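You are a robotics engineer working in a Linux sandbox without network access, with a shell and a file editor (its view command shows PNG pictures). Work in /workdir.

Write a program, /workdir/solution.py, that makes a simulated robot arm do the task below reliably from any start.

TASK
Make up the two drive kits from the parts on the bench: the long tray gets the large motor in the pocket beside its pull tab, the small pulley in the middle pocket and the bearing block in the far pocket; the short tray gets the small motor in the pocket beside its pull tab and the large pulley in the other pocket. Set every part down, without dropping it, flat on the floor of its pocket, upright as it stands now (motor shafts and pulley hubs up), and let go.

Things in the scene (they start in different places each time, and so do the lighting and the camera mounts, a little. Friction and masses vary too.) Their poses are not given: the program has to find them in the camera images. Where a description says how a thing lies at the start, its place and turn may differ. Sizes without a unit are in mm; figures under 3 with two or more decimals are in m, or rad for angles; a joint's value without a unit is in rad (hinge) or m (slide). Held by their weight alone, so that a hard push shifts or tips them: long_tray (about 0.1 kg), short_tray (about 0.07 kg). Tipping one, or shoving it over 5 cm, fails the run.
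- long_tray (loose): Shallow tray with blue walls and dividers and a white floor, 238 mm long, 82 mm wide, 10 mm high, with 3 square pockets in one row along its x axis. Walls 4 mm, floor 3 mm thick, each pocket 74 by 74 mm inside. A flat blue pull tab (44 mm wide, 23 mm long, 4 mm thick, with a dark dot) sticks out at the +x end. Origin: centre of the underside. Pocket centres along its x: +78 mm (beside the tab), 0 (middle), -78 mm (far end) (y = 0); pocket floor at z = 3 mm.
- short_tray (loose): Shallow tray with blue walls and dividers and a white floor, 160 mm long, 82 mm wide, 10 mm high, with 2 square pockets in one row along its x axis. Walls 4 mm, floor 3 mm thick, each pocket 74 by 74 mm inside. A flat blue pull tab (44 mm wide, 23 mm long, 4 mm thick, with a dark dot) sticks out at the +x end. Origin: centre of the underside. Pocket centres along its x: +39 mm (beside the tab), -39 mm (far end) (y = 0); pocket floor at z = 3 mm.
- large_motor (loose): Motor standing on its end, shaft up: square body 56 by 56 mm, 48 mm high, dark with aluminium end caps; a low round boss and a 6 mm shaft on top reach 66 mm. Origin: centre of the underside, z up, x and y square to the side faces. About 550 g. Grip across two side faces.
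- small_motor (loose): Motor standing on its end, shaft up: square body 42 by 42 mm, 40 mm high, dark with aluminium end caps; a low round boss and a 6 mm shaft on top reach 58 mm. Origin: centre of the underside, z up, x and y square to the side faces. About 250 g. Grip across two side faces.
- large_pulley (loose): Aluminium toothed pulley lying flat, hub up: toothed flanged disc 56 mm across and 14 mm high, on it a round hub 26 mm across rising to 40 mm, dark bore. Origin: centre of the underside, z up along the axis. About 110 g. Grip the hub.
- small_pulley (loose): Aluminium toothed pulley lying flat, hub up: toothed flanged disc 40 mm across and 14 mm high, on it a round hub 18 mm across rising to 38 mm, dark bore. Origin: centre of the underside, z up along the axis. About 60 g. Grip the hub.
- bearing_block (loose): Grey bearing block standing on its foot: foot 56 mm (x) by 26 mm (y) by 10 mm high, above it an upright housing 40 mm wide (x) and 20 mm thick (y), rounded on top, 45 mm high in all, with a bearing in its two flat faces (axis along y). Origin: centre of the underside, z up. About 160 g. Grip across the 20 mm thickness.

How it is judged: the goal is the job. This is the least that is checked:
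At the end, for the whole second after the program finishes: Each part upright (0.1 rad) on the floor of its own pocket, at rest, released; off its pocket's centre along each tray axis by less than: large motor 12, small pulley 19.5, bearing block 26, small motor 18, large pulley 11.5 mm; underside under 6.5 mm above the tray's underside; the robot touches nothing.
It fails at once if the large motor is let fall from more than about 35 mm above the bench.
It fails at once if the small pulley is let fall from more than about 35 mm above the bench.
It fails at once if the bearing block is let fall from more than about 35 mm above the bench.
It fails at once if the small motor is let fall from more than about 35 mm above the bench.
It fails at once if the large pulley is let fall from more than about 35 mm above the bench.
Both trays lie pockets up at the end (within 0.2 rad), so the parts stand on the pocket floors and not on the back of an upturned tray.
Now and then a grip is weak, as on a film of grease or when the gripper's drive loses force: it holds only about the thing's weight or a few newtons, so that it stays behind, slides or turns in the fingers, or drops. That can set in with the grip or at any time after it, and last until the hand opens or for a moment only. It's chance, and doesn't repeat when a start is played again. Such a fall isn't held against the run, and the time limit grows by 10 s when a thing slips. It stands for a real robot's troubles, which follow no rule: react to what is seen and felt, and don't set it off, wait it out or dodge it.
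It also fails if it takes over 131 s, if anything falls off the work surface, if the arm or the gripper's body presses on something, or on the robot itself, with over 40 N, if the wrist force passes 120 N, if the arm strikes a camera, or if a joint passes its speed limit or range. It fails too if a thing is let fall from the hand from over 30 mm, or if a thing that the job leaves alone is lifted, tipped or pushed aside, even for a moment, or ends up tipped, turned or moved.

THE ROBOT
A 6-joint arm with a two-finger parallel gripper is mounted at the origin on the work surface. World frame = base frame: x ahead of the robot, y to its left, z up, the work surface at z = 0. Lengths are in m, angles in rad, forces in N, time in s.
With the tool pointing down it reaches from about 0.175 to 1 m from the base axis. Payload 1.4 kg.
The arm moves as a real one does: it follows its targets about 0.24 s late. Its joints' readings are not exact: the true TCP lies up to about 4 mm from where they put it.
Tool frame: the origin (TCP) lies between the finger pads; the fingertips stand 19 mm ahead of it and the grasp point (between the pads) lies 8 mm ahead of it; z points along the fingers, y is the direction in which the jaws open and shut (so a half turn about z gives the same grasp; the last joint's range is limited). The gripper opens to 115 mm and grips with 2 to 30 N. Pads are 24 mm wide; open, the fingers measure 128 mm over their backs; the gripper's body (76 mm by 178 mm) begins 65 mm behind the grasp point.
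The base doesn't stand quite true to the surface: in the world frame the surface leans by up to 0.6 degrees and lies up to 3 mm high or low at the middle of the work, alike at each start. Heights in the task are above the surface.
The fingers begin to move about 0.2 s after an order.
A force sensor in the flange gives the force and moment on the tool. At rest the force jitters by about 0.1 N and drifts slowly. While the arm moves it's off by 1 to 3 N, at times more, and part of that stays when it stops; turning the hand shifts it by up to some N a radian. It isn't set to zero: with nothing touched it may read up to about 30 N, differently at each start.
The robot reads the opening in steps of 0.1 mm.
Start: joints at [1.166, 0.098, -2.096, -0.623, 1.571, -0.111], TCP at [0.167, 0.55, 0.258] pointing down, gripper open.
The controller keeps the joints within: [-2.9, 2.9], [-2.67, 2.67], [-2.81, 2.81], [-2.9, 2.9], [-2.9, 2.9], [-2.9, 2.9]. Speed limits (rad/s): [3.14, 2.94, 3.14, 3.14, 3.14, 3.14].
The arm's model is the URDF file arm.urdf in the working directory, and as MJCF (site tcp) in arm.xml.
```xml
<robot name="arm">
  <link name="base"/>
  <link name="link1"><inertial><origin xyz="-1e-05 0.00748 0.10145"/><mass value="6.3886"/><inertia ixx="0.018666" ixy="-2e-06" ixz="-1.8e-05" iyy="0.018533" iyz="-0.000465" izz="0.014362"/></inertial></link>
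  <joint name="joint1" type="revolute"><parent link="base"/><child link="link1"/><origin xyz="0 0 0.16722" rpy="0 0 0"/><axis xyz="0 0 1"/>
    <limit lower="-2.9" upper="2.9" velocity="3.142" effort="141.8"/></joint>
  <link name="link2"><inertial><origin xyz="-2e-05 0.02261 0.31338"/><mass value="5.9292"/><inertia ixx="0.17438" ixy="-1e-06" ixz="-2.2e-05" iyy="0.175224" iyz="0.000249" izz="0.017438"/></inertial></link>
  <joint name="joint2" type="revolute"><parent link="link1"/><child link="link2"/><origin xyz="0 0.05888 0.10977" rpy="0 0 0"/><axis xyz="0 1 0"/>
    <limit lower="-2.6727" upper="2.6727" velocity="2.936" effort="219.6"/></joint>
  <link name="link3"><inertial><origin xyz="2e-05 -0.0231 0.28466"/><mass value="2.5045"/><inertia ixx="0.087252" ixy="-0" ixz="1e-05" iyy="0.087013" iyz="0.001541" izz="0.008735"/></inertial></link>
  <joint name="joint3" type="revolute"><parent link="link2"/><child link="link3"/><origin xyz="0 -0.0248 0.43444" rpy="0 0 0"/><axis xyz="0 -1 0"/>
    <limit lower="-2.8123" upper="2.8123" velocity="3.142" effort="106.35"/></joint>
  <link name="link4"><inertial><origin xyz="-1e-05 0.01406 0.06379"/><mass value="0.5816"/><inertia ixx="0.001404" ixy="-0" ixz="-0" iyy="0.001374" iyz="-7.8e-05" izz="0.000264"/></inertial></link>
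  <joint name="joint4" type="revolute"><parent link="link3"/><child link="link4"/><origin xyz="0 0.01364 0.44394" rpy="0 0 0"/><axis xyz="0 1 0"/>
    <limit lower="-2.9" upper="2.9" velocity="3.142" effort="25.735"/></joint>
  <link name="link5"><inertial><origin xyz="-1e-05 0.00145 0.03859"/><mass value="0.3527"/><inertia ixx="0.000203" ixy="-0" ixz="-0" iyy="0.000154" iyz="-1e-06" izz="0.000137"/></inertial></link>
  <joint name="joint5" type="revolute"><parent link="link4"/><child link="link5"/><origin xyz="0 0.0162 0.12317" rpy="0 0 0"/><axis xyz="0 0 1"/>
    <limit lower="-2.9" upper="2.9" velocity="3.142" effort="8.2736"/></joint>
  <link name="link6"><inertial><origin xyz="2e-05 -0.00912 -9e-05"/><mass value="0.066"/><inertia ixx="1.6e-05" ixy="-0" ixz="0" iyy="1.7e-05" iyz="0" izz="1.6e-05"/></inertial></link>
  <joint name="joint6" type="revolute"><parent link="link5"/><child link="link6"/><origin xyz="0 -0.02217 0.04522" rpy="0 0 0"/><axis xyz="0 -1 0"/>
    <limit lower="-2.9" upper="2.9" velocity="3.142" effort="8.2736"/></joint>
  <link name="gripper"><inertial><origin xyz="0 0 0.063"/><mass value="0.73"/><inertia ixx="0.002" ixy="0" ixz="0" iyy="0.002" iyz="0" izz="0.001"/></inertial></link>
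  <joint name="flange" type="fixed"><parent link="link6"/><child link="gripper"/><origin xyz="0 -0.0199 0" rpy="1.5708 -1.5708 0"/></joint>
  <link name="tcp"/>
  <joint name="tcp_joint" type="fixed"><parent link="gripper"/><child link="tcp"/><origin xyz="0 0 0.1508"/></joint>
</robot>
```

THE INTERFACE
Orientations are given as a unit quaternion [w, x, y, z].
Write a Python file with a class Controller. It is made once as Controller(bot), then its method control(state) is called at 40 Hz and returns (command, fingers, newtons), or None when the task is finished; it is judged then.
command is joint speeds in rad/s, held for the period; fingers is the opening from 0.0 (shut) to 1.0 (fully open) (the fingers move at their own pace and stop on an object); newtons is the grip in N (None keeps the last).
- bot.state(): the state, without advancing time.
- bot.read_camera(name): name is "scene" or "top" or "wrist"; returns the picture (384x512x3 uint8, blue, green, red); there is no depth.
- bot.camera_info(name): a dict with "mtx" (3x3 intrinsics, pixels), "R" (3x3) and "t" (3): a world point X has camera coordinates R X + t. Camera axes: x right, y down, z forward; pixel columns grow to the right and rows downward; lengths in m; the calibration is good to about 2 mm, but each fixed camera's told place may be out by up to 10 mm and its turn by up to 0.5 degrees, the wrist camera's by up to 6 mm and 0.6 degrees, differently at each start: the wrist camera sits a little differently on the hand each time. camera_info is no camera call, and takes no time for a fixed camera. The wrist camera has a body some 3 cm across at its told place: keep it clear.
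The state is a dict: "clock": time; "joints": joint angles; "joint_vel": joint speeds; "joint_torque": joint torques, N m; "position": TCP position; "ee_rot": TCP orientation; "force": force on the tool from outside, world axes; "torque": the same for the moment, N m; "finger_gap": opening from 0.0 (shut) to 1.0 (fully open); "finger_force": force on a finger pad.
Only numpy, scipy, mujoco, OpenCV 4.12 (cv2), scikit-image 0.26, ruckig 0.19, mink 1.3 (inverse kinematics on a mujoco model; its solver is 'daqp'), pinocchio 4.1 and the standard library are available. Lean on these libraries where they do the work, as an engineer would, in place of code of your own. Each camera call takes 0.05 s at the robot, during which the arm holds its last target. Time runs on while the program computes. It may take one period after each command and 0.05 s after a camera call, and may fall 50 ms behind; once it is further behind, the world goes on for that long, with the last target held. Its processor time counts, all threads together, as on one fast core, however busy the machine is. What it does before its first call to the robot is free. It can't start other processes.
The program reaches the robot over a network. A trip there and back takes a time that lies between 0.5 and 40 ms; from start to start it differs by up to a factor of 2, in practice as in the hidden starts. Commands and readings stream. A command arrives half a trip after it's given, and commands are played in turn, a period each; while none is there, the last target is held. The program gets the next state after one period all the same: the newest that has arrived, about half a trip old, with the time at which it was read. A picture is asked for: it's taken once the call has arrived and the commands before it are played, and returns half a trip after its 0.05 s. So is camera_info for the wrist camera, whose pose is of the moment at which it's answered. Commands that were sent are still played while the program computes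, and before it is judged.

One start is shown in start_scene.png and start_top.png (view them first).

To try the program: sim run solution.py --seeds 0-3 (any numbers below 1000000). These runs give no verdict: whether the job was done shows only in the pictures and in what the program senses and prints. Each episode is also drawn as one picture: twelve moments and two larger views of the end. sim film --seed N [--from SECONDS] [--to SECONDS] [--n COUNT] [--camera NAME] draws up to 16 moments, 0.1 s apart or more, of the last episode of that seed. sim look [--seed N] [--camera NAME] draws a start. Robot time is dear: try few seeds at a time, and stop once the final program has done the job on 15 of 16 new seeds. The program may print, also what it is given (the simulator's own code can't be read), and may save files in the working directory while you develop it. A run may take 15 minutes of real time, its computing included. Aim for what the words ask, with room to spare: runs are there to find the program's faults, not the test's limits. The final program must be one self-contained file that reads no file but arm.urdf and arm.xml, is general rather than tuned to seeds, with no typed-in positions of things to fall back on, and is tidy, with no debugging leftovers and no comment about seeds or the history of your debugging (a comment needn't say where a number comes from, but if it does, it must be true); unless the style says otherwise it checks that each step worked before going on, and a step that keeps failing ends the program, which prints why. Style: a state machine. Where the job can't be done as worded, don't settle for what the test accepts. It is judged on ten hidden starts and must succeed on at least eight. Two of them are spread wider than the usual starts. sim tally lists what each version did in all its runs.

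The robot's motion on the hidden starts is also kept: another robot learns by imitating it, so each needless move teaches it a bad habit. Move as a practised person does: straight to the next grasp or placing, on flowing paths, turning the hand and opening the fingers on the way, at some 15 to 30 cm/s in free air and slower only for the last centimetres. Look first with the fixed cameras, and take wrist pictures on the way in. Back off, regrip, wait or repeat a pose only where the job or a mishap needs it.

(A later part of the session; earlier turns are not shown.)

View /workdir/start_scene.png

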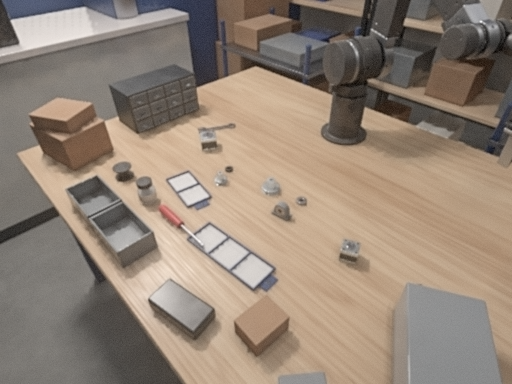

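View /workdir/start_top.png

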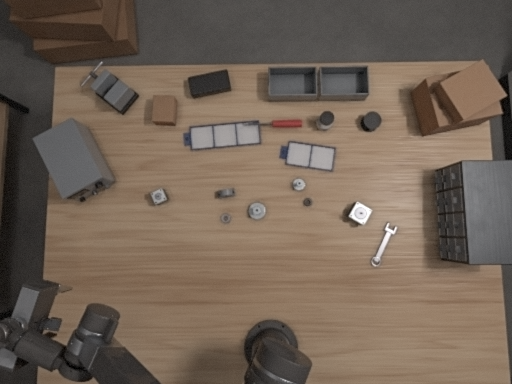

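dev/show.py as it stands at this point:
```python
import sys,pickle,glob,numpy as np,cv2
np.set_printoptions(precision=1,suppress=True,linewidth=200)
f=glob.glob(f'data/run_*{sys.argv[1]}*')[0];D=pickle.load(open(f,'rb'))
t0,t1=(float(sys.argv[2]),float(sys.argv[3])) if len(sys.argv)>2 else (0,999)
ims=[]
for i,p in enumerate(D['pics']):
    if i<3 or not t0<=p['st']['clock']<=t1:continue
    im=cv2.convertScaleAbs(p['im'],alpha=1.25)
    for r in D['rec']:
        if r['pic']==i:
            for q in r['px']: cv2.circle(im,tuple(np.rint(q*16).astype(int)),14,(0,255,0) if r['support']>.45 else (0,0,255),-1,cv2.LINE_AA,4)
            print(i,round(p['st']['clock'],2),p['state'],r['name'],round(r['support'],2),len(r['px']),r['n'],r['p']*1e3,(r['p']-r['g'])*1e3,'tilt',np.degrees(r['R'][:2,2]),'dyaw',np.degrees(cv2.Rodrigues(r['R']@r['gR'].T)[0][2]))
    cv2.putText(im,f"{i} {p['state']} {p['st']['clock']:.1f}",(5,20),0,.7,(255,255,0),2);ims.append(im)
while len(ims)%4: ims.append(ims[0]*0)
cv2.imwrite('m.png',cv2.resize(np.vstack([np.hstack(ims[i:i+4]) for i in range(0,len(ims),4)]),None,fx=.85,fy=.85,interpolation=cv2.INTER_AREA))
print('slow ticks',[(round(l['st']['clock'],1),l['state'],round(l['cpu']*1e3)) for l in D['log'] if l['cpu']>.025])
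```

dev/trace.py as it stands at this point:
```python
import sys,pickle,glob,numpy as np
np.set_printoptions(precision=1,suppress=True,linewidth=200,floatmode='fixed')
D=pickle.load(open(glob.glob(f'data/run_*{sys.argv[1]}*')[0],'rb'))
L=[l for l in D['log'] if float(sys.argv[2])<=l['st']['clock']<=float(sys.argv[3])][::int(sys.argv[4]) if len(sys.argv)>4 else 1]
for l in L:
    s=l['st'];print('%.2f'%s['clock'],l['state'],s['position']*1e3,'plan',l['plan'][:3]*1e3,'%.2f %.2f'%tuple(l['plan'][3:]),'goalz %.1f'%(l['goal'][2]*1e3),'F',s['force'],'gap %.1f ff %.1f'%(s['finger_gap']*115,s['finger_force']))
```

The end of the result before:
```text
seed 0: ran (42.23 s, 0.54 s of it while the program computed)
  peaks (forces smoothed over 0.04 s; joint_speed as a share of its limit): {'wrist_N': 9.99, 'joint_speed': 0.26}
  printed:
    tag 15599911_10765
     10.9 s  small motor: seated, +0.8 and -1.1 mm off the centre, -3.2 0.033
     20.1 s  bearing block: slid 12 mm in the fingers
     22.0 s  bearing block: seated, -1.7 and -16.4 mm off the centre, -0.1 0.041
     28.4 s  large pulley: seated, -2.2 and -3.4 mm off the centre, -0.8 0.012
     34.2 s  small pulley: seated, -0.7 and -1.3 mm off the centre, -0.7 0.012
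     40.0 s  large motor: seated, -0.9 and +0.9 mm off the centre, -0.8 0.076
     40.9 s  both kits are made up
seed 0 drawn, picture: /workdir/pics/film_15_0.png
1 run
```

```bash
cd /workdir; python3 dev/show.py 15599911; python3 dev/trace.py 15599911 6 11.2 2
```

View /workdir/m.png

View /workdir/pics/film_15_0.png

```text
3 2.1 APPROACH small motor 0.57 162 5 [362.1 333.   -4.9] [-9.6 -7.1 -4.9] tilt [-0. -0.] dyaw [1.4]
4 4.06 LIFT small motor 0.69 147 1 [ 0.6 -0.2 36.4] [ 2.6 -0.2 -1.1] tilt [0.3 0.1] dyaw [-0.3]
5 5.15 CARRY small motor 0.6 162 1 [-1.2 -0.  40.9] [-1.7  0.2  4.5] tilt [4.3 0.2] dyaw [0.4]
5 5.15 CARRY short tray 0.84 177 3 [627.6 144.1  -4. ] [0.3 6.  0.8] tilt [0. 0.] dyaw [-0.1]
6 6.76 RELEASE short tray 0.73 128 3 [628.1 145.4  -3.2] [0.5 1.2 0.8] tilt [0.2 0. ] dyaw [0.3]
6 6.76 RELEASE small motor 0.62 177 1 [627.7 184.   -4.4] [ 0.7  0.7 -1.5] tilt [ 0.  -0.2] dyaw [0.2]
7 6.95 APPROACH small motor 0.55 177 5 [629.  184.1  -2.2] [1.3 0.1 2.1] tilt [-0.  -0.2] dyaw [-0.1]
8 8.98 LIFT small motor 0.58 154 1 [-3.1 -0.1 38.3] [-1.3 -0.1  0.7] tilt [1.1 0.1] dyaw [-0.2]
9 9.1 CARRY small motor 0.64 151 1 [-3.1 -0.2 38.2] [-0.  -0.1 -0.1] tilt [1.2 0.3] dyaw [0.1]
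9 9.1 CARRY short tray 0.74 143 3 [627.8 145.4  -2.9] [-0.2  0.1  0.3] tilt [0.3 0.1] dyaw [-0.1]
10 10.81 RELEASE short tray 0.81 111 3 [627.8 145.4  -3.6] [ 0.  -0.1 -0.7] tilt [0.4 0.1] dyaw [0.1]
10 10.81 RELEASE small motor 0.63 177 1 [626.9 185.1  -3.9] [-0.4  0.3 -1.1] tilt [ 1.5 -1.2] dyaw [-0.4]
11 11.78 APPROACH bearing block 0.65 138 5 [609.5 353.9  -6.6] [-1.4  8.3 -2.2] tilt [ 0. -0.] dyaw [-4.8]
12 13.71 LIFT bearing block 0.63 77 1 [-4.6 -0.1 38. ] [-2.6 -0.1 -1. ] tilt [4.5 0.1] dyaw [-0.1]
13 15.8 CARRY bearing block 0.61 77 1 [-4.7 -0.3 37.3] [-0.1 -0.2 -0.7] tilt [5.3 0.1] dyaw [0.]
13 15.8 CARRY long tray 0.87 316 3 [ 657.4 -138.    -3.8] [3.7 2.6 1.3] tilt [ 0.2 -0.2] dyaw [0.]
14 17.58 RELEASE long tray 0.66 208 3 [ 659.1 -137.3   -3.5] [1.7 0.7 0.3] tilt [ 0.3 -0.4] dyaw [0.1]
14 17.58 RELEASE bearing block 0.57 135 1 [ 662.9 -217.4   -0.2] [ 8.5 -0.8  1.7] tilt [-5.  1.] dyaw [2.]
15 17.77 APPROACH bearing block 0.58 136 5 [ 668.3 -217.8    1.7] [ 5.4 -0.4  1.9] tilt [-10.3   2. ] dyaw [1.5]
16 19.83 LIFT bearing block 0.37 74 1 [-0.9 -2.9 35.2] [-2.3 -2.9 -3.2] tilt [-9.5 -0. ] dyaw [-0.1]
16 19.83 LIFT bearing block 0.61 61 21 [-14.9   1.1  50.1] [-16.3   1.1  11.7] tilt [-0.2 -0.1] dyaw [-0.1]
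17 21.93 RELEASE long tray 0.73 183 3 [ 658.9 -137.3   -2.5] [-0.2  0.1  1. ] tilt [ 0.5 -0.4] dyaw [-0.1]
17 21.93 RELEASE bearing block 0.56 135 1 [ 670.8 -217.8   -0.4] [1.8 0.3 2. ] tilt [-0.3  2.3] dyaw [-0.6]
18 23.21 APPROACH large pulley 0.78 86 1 [ 495.4 -336.    -3.7] [4.5 0.4 1.1] tilt [ 0. -0.] dyaw [0.1]
19 25.12 LIFT large pulley 0.74 85 1 [-0.9 -1.  39.8] [ 0.9 -1.  -1.8] tilt [1.4 0.3] dyaw [0.]
20 26.76 CARRY large pulley 0.65 86 1 [-1.3 -1.  40.3] [-0.4 -0.1  0.5] tilt [1.6 0.5] dyaw [0.]
20 26.76 CARRY short tray 0.8 159 3 [628.2 144.1  -2.4] [ 0.4 -1.2  1.2] tilt [0.5 0.1] dyaw [0.2]
21 28.27 RELEASE short tray 0.79 170 3 [628.7 146.   -2.8] [ 0.5  1.9 -0.4] tilt [ 0.5 -0. ] dyaw [-0.2]
21 28.27 RELEASE large pulley 0.57 87 1 [634.3 105.   -0.6] [ 2.  -0.3 -1.9] tilt [-0.3 -0.6] dyaw [1.1]
22 29.48 APPROACH small pulley 0.79 106 1 [424.7  83.6  -3.5] [-0.2 -1.1  1.1] tilt [ 0. -0.] dyaw [0.1]
23 31.4 LIFT small pulley 0.79 83 1 [-1.1 -0.5 40.3] [ 1.3 -0.5 -1. ] tilt [0.4 0.1] dyaw [-0.]
24 32.51 CARRY small pulley 0.72 83 1 [-0.8 -0.7 39.7] [ 0.3 -0.2 -0.6] tilt [0.7 0.3] dyaw [-0.]
24 32.51 CARRY long tray 0.87 281 3 [ 655.8 -137.2   -4.8] [-3.   0.1 -2.2] tilt [ 0.6 -0.4] dyaw [-0.1]
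25 34.08 RELEASE long tray 0.76 238 3 [ 658.  -137.6   -3.9] [ 2.2 -0.3  0.8] tilt [ 0.8 -0.5] dyaw [0.]
25 34.08 RELEASE small pulley 0.63 93 1 [ 659.4 -138.4   -1.7] [ 1.6 -0.5 -0.3] tilt [ 0.2 -0.6] dyaw [-0.1]
26 35.41 APPROACH large motor 0.69 242 5 [ 432.5 -116.9   -6.5] [-0.7  0.2 -2.1] tilt [ 0.1 -0.1] dyaw [-3.7]
27 37.38 LIFT large motor 0.62 152 1 [-2.1  0.1 38.1] [ 0.1  0.1 -0.2] tilt [0.6 0.3] dyaw [0.1]
28 38.23 CARRY large motor 0.59 150 1 [-2.2 -0.2 37.1] [-0.2 -0.2 -0.9] tilt [1.5 0.5] dyaw [-0.4]
28 38.23 CARRY long tray 0.83 234 3 [ 655.4 -138.9   -5.2] [-2.6 -1.3 -1.3] tilt [ 0.7 -0.5] dyaw [-0.1]
29 39.92 RELEASE long tray 0.76 98 3 [ 656.8 -137.9   -5.7] [ 1.4  1.  -0.5] tilt [ 0.8 -0.5] dyaw [0.1]
29 39.92 RELEASE large motor 0.65 158 1 [660.3 -60.8  -2.9] [-1.4  0.4  1. ] tilt [ 4.1 -1.3] dyaw [-0.2]
slow ticks [(0.0, 'SURVEY', 1089)]
6.00 SET_DOWN [624.3 182.6  44.0] plan [623.9 183.0  38.7] 0.05 0.07 goalz 39.8 F [ 10.3  -0.1 -11.4] gap 41.8 ff 25.0
6.05 SET_DOWN [624.5 182.8  43.3] plan [623.9 183.0  38.0] 0.05 0.07 goalz 39.8 F [  9.5  -0.5 -11.6] gap 41.8 ff 25.0
6.10 SET_DOWN [624.7 182.9  42.6] plan [623.9 183.0  37.2] 0.05 0.07 goalz 39.8 F [  9.7   0.1 -11.6] gap 41.8 ff 25.0
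6.15 SET_DOWN [624.7 183.0  42.0] plan [623.9 183.0  36.5] 0.05 0.07 goalz 39.8 F [  9.7  -0.5 -11.6] gap 41.8 ff 25.0
6.20 SET_DOWN [624.7 183.0  41.2] plan [623.9 183.0  35.7] 0.05 0.07 goalz 39.8 F [  9.7  -0.6 -11.4] gap 41.8 ff 25.0
6.25 SET_DOWN [624.8 183.1  40.3] plan [623.9 183.0  35.0] 0.05 0.07 goalz 39.8 F [  9.3  -0.7 -11.6] gap 41.8 ff 25.0
6.30 SET_DOWN [624.8 183.1  39.5] plan [623.9 183.0  34.8] 0.05 0.07 goalz 39.8 F [  9.2  -0.9 -11.6] gap 41.8 ff 25.0
6.35 SET_DOWN [624.9 183.1  38.6] plan [623.9 183.0  34.8] 0.05 0.07 goalz 39.8 F [  9.6  -0.4 -11.2] gap 41.8 ff 25.0
6.40 RELEASE [625.0 183.2  38.0] plan [623.9 183.0  35.8] 0.05 0.07 goalz 39.8 F [ 8.0 -0.9 -5.2] gap 41.8 ff 25.0
6.45 RELEASE [625.7 183.3  38.0] plan [623.9 183.0  36.8] 0.05 0.07 goalz 39.8 F [ 8.5 -0.5 -5.4] gap 41.8 ff 25.0
6.50 RELEASE [626.1 183.4  38.0] plan [623.9 183.0  36.8] 0.05 0.07 goalz 39.8 F [ 7.7 -0.8 -2.4] gap 41.8 ff 25.0
6.55 RELEASE [626.2 183.4  38.0] plan [623.9 183.0  36.8] 0.05 0.07 goalz 39.8 F [ 8.1 -1.0 -4.3] gap 41.8 ff 25.0
6.60 RELEASE [626.2 183.4  38.0] plan [623.9 183.0  36.8] 0.05 0.07 goalz 39.8 F [ 8.2 -1.0 -4.2] gap 41.8 ff 25.0
6.65 RELEASE [626.0 183.4  37.7] plan [623.9 183.0  36.8] 0.05 0.07 goalz 39.8 F [ 9.4 -0.8 -9.9] gap 44.5 ff 0.0
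6.70 RELEASE [625.7 183.3  37.5] plan [623.9 183.0  36.8] 0.05 0.07 goalz 39.8 F [10.0 -0.4 -9.3] gap 50.5 ff 0.0
6.81 RELEASE [625.3 183.3  37.1] plan [623.9 183.0  37.0] 0.05 0.07 goalz 39.8 F [ 9.7 -0.8 -9.5] gap 60.6 ff 0.0
6.86 APPROACH [625.1 183.2  37.0] plan [623.9 183.0  37.8] 0.05 0.07 goalz 30.6 F [ 9.3 -0.5 -9.4] gap 61.6 ff 0.0
6.97 APPROACH [624.8 183.2  37.2] plan [623.9 183.0  40.3] 0.05 0.07 goalz 30.6 F [ 9.5 -0.3 -9.4] gap 61.9 ff 0.0
7.03 GRIP [624.8 183.2  37.5] plan [624.0 183.0  45.7] 0.05 0.07 goalz 32.8 F [ 9.6 -0.5 -9.7] gap 62.0 ff 0.0
7.08 GRIP [624.8 183.2  37.8] plan [624.9 183.2  54.4] 0.05 0.06 goalz 32.8 F [ 9.6 -0.4 -9.4] gap 62.0 ff 0.0
7.12 GRIP [624.6 183.1  38.5] plan [626.4 183.4  66.1] 0.05 0.05 goalz 32.8 F [ 9.3 -0.4 -9.3] gap 62.0 ff 0.0
7.17 GRIP [624.2 183.0  39.8] plan [627.6 183.7  79.2] 0.05 0.03 goalz 32.8 F [ 9.3 -0.0 -9.9] gap 62.0 ff 0.0
7.22 GRIP [623.5 183.0  42.5] plan [628.4 183.9  91.4] 0.05 0.01 goalz 32.8 F [  9.6  -0.4 -10.4] gap 62.0 ff 0.0
7.28 GRIP [622.9 183.0  47.2] plan [628.9 184.0 100.5] 0.05 0.00 goalz 32.8 F [  9.2  -1.1 -11.4] gap 62.0 ff 0.0
7.33 GRIP [623.1 183.4  54.6] plan [629.0 184.0 104.7] 0.05 0.00 goalz 32.8 F [ 10.3  -0.2 -10.8] gap 62.0 ff 0.0
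7.38 GRIP [624.5 183.9  64.5] plan [629.0 184.0 103.2] 0.05 0.00 goalz 32.8 F [ 10.3  -0.4 -10.6] gap 62.0 ff 0.0
7.42 GRIP [626.6 184.5  76.0] plan [629.0 184.0  96.8] 0.05 0.00 goalz 32.8 F [ 8.6  0.4 -9.7] gap 62.0 ff 0.0
7.47 GRIP [628.9 185.0  86.9] plan [629.0 184.0  87.7] 0.05 0.00 goalz 32.8 F [ 9.3  0.3 -9.2] gap 62.0 ff 0.0
7.53 GRIP [630.8 185.4  95.4] plan [629.0 184.0  77.8] 0.05 0.00 goalz 32.8 F [10.1  0.0 -9.0] gap 62.0 ff 0.0
7.58 GRIP [631.8 185.7  99.8] plan [629.0 184.0  67.8] 0.05 0.00 goalz 32.8 F [10.1 -0.1 -9.2] gap 62.0 ff 0.0
7.62 GRIP [632.0 185.7  99.4] plan [629.0 184.0  58.0] 0.05 0.00 goalz 32.8 F [ 9.5 -0.3 -9.5] gap 62.0 ff 0.0
7.67 GRIP [631.4 185.4  94.6] plan [629.0 184.0  49.2] 0.05 0.00 goalz 32.8 F [ 8.5 -0.5 -9.2] gap 62.0 ff 0.0
7.72 GRIP [630.6 185.1  86.8] plan [629.0 184.0  42.0] 0.05 0.00 goalz 32.8 F [  8.7   0.2 -10.0] gap 62.0 ff 0.0
7.78 GRIP [629.7 184.7  77.1] plan [629.0 184.0  37.0] 0.05 0.00 goalz 32.8 F [ 9.3 -0.1 -9.7] gap 62.0 ff 0.0
7.83 GRIP [628.8 184.3  66.8] plan [629.0 184.0  34.1] 0.05 0.00 goalz 32.8 F [ 10.0   0.4 -10.7] gap 62.0 ff 0.0
7.88 GRIP [628.0 184.1  57.1] plan [629.0 184.0  33.0] 0.05 0.00 goalz 32.8 F [ 9.9  0.6 -9.7] gap 62.0 ff 0.0
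7.92 GRIP [627.4 183.9  48.6] plan [629.0 184.0  32.8] 0.05 0.00 goalz 32.8 F [ 9.2  0.8 -9.4] gap 62.0 ff 0.0
7.97 GRIP [627.1 183.8  42.1] plan [629.0 184.0  32.8] 0.05 0.00 goalz 32.8 F [  8.8  -0.8 -10.9] gap 62.0 ff 0.0
8.03 GRIP [627.3 183.8  37.7] plan [629.0 184.0  32.8] 0.05 0.00 goalz 32.8 F [  9.5  -0.5 -11.3] gap 62.0 ff 0.0
8.07 GRIP [627.7 183.8  35.3] plan [629.0 184.0  32.8] 0.05 0.00 goalz 32.8 F [  9.8   0.2 -10.6] gap 62.0 ff 0.0
8.12 GRIP [628.4 184.0  34.4] plan [629.0 184.0  32.8] 0.05 0.00 goalz 32.8 F [  9.2  -0.4 -10.0] gap 62.0 ff 0.0
8.18 GRIP [629.2 184.1  34.5] plan [629.0 184.0  32.8] 0.05 0.00 goalz 32.8 F [  9.3  -0.2 -10.0] gap 62.0 ff 0.0
8.22 GRIP [629.8 184.2  34.9] plan [629.0 184.0  32.8] 0.05 0.00 goalz 32.8 F [ 9.3 -0.6 -9.5] gap 59.4 ff 0.0
8.28 GRIP [630.2 184.3  35.2] plan [629.0 184.0  32.8] 0.05 0.00 goalz 32.8 F [  9.6  -0.5 -10.0] gap 53.4 ff 0.0
8.32 GRIP [630.4 184.3  35.3] plan [629.0 184.0  32.8] 0.05 0.00 goalz 32.8 F [ 9.4 -1.3 -9.6] gap 46.1 ff 0.0
8.38 GRIP [630.5 184.3  35.3] plan [629.0 184.0  32.8] 0.05 0.00 goalz 32.8 F [ 8.4 -1.0 -7.9] gap 41.8 ff 25.0
8.43 LIFT [630.7 184.4  35.3] plan [629.0 184.0  32.8] 0.05 0.00 goalz 37.3 F [ 8.0 -1.0 -5.9] gap 41.8 ff 25.0
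8.47 LIFT [630.8 184.4  35.3] plan [628.7 184.1  33.2] 0.05 0.00 goalz 37.3 F [ 7.7 -1.1 -4.2] gap 41.8 ff 25.0
8.53 LIFT [631.0 184.4  35.3] plan [628.1 184.3  34.7] 0.05 0.00 goalz 37.3 F [ 7.4 -0.9 -3.5] gap 41.8 ff 25.0
8.57 LIFT [631.1 184.4  35.3] plan [627.9 184.4  38.1] 0.05 0.00 goalz 37.3 F [ 7.5 -1.2 -3.4] gap 41.8 ff 25.0
8.62 LIFT [631.1 184.4  35.3] plan [627.9 184.4  43.3] 0.05 0.00 goalz 37.3 F [ 8.3 -1.1 -4.2] gap 41.8 ff 25.0
8.68 LIFT [631.0 184.4  35.3] plan [627.9 184.4  49.6] 0.05 0.00 goalz 37.3 F [10.2 -0.5 -8.9] gap 41.8 ff 25.0
8.72 LIFT [630.3 184.3  35.3] plan [627.9 184.4  56.3] 0.05 0.00 goalz 37.3 F [ 10.6  -0.4 -11.5] gap 41.8 ff 25.0
8.78 LIFT [628.8 184.0  36.0] plan [627.9 184.4  62.7] 0.05 0.00 goalz 37.3 F [ 10.9  -0.7 -13.4] gap 41.8 ff 25.0
8.82 LIFT [627.8 183.8  38.5] plan [627.9 184.4  67.8] 0.05 0.00 goalz 37.3 F [  9.3  -0.3 -14.6] gap 41.8 ff 25.0
8.88 LIFT [627.5 183.8  43.0] plan [627.9 184.4  71.2] 0.05 0.00 goalz 37.3 F [  9.0  -0.7 -14.4] gap 41.8 ff 25.0
8.93 LIFT [627.9 183.8  49.0] plan [627.9 184.4  72.7] 0.05 0.00 goalz 37.3 F [  8.7  -0.9 -12.2] gap 41.8 ff 25.0
9.03 CARRY [629.6 184.2  63.0] plan [627.9 184.4  73.1] 0.05 0.00 goalz 37.3 F [  9.6  -1.5 -10.3] gap 41.8 ff 25.0
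9.15 CARRY [630.4 184.4  71.7] plan [627.9 184.4  73.1] 0.05 0.00 goalz 37.3 F [ 10.1  -0.5 -11.8] gap 41.8 ff 25.0
9.20 SET_DOWN [630.0 184.4  72.8] plan [627.9 184.4  73.1] 0.05 0.00 goalz 38.2 F [  9.8  -0.9 -12.3] gap 41.8 ff 25.0
9.25 SET_DOWN [629.5 184.4  72.9] plan [628.3 184.4  72.7] 0.05 0.00 goalz 38.2 F [  9.6  -0.6 -12.1] gap 41.8 ff 25.0
9.30 SET_DOWN [629.0 184.4  72.6] plan [628.8 184.3  71.1] 0.05 0.00 goalz 38.2 F [  9.6  -0.8 -12.5] gap 41.8 ff 25.0
9.35 SET_DOWN [628.6 184.4  72.3] plan [629.0 184.3  67.8] 0.05 0.00 goalz 38.2 F [ 10.0  -0.5 -12.7] gap 41.8 ff 25.0
9.40 SET_DOWN [628.5 184.4  72.3] plan [629.0 184.3  63.0] 0.05 0.00 goalz 38.2 F [ 10.0  -0.5 -12.6] gap 41.8 ff 25.0
9.45 SET_DOWN [628.5 184.4  72.2] plan [629.0 184.3  57.4] 0.05 0.00 goalz 38.2 F [  9.9  -0.4 -12.2] gap 41.8 ff 25.0
9.50 SET_DOWN [628.7 184.4  71.6] plan [629.0 184.3  51.7] 0.05 0.00 goalz 38.2 F [  9.4  -0.5 -12.4] gap 41.8 ff 25.0
9.55 SET_DOWN [629.3 184.5  70.2] plan [629.0 184.3  46.8] 0.05 0.00 goalz 38.2 F [  9.7  -0.5 -12.1] gap 41.8 ff 25.0
9.60 SET_DOWN [629.9 184.6  67.4] plan [629.0 184.3  43.3] 0.05 0.00 goalz 38.2 F [ 10.6  -1.2 -10.5] gap 41.8 ff 25.0
9.65 SET_DOWN [630.1 184.7  63.3] plan [629.0 184.3  41.7] 0.05 0.00 goalz 38.2 F [ 10.3  -1.6 -11.4] gap 41.8 ff 25.0
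9.70 SET_DOWN [629.9 184.7  58.2] plan [629.0 184.3  41.1] 0.05 0.00 goalz 38.2 F [ 10.0  -0.4 -12.3] gap 41.8 ff 25.0
9.75 SET_DOWN [629.5 184.6  52.9] plan [629.0 184.3  40.4] 0.05 0.00 goalz 38.2 F [  9.5  -1.2 -12.5] gap 41.8 ff 25.0
9.80 SET_DOWN [629.0 184.5  48.3] plan [629.0 184.3  39.7] 0.05 0.00 goalz 38.2 F [  9.6  -0.3 -12.5] gap 41.8 ff 25.0
9.85 SET_DOWN [628.6 184.4  44.8] plan [629.0 184.3  38.9] 0.05 0.00 goalz 38.2 F [  9.6  -0.5 -12.2] gap 41.8 ff 25.0
9.90 SET_DOWN [628.6 184.4  42.7] plan [629.0 184.3  38.2] 0.05 0.00 goalz 38.2 F [  8.9  -0.3 -12.8] gap 41.8 ff 25.0
9.95 SET_DOWN [628.9 184.5  41.7] plan [629.0 184.3  37.4] 0.05 0.00 goalz 38.2 F [  9.4  -0.5 -12.4] gap 41.8 ff 25.0
10.00 SET_DOWN [629.4 184.6  41.3] plan [629.0 184.3  36.7] 0.05 0.00 goalz 38.2 F [  9.5  -0.5 -12.5] gap 41.8 ff 25.0
10.05 SET_DOWN [629.8 184.6  41.0] plan [629.0 184.3  35.9] 0.05 0.00 goalz 38.2 F [  9.3  -0.3 -12.5] gap 41.8 ff 25.0
10.10 SET_DOWN [630.1 184.7  40.6] plan [629.0 184.3  35.2] 0.05 0.00 goalz 38.2 F [  9.7  -0.5 -11.9] gap 41.8 ff 25.0
10.15 SET_DOWN [630.3 184.7  40.0] plan [629.0 184.3  34.4] 0.05 0.00 goalz 38.2 F [  9.8  -0.0 -12.4] gap 41.8 ff 25.0
10.20 SET_DOWN [630.3 184.7  39.2] plan [629.0 184.3  33.7] 0.05 0.00 goalz 38.2 F [  9.4  -0.4 -12.4] gap 41.8 ff 25.0
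10.25 SET_DOWN [630.2 184.7  38.3] plan [629.0 184.3  33.2] 0.05 0.00 goalz 38.2 F [  9.0  -0.5 -12.0] gap 41.8 ff 25.0
10.30 SET_DOWN [630.1 184.7  37.3] plan [629.0 184.3  33.2] 0.05 0.00 goalz 38.2 F [  9.7  -0.9 -11.9] gap 41.8 ff 25.0
10.35 SET_DOWN [630.0 184.7  36.4] plan [629.0 184.3  33.2] 0.05 0.00 goalz 38.2 F [  9.6  -1.1 -12.4] gap 41.8 ff 25.0
10.40 SET_DOWN [629.9 184.7  35.5] plan [629.0 184.3  33.2] 0.05 0.00 goalz 38.2 F [  9.3  -0.2 -12.2] gap 41.8 ff 25.0
10.45 RELEASE [630.3 184.7  35.3] plan [629.0 184.3  33.6] 0.05 0.00 goalz 38.2 F [ 7.9 -0.3 -5.5] gap 41.8 ff 25.0
10.50 RELEASE [630.6 184.8  35.3] plan [629.0 184.3  34.1] 0.05 0.00 goalz 38.2 F [ 8.8 -0.5 -7.5] gap 41.8 ff 25.0
10.55 RELEASE [630.8 184.8  35.3] plan [629.0 184.3  34.1] 0.05 0.00 goalz 38.2 F [ 8.6 -0.5 -6.8] gap 41.8 ff 25.0
10.60 RELEASE [630.8 184.8  35.3] plan [629.0 184.3  34.1] 0.05 0.00 goalz 38.2 F [ 8.9 -0.5 -6.9] gap 41.8 ff 25.0
10.65 RELEASE [630.8 184.8  35.3] plan [629.0 184.3  34.1] 0.05 0.00 goalz 38.2 F [ 8.7 -0.5 -7.2] gap 41.8 ff 25.0
10.70 RELEASE [630.7 184.8  35.2] plan [629.0 184.3  34.1] 0.05 0.00 goalz 38.2 F [  9.6  -0.4 -10.0] gap 44.5 ff 0.0
10.75 RELEASE [630.7 184.8  35.2] plan [629.0 184.3  34.1] 0.05 0.00 goalz 38.2 F [ 9.2 -0.4 -9.7] gap 50.5 ff 0.0
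10.86 RELEASE [630.6 184.8  35.1] plan [629.0 184.3  34.2] 0.05 0.00 goalz 38.2 F [ 9.5 -0.4 -9.7] gap 60.6 ff 0.0
10.91 CHOOSE [630.5 184.8  35.0] plan [629.0 184.3  35.1] 0.05 0.00 goalz 38.2 F [10.0 -0.4 -9.9] gap 61.6 ff 0.0
10.96 APPROACH [630.3 184.7  34.9] plan [629.0 184.3  37.5] 0.05 0.00 goalz 31.6 F [  9.7  -0.4 -10.2] gap 61.8 ff 0.0
11.01 APPROACH [630.1 184.7  34.7] plan [629.0 184.3  42.3] 0.05 0.00 goalz 31.6 F [  9.6  -0.4 -10.1] gap 61.9 ff 0.0
11.06 APPROACH [629.9 184.6  34.6] plan [629.0 184.3  50.2] 0.05 0.00 goalz 31.6 F [  9.9  -0.6 -10.1] gap 61.9 ff 0.0
11.11 APPROACH [629.5 184.6  34.7] plan [629.0 184.4  60.9] 0.05 0.00 goalz 31.6 F [  9.3  -0.8 -10.7] gap 62.0 ff 0.0
11.16 APPROACH [629.0 184.5  35.9] plan [628.9 185.3  73.9] 0.05 0.00 goalz 31.6 F [  8.9  -0.1 -11.1] gap 62.0 ff 0.0
```

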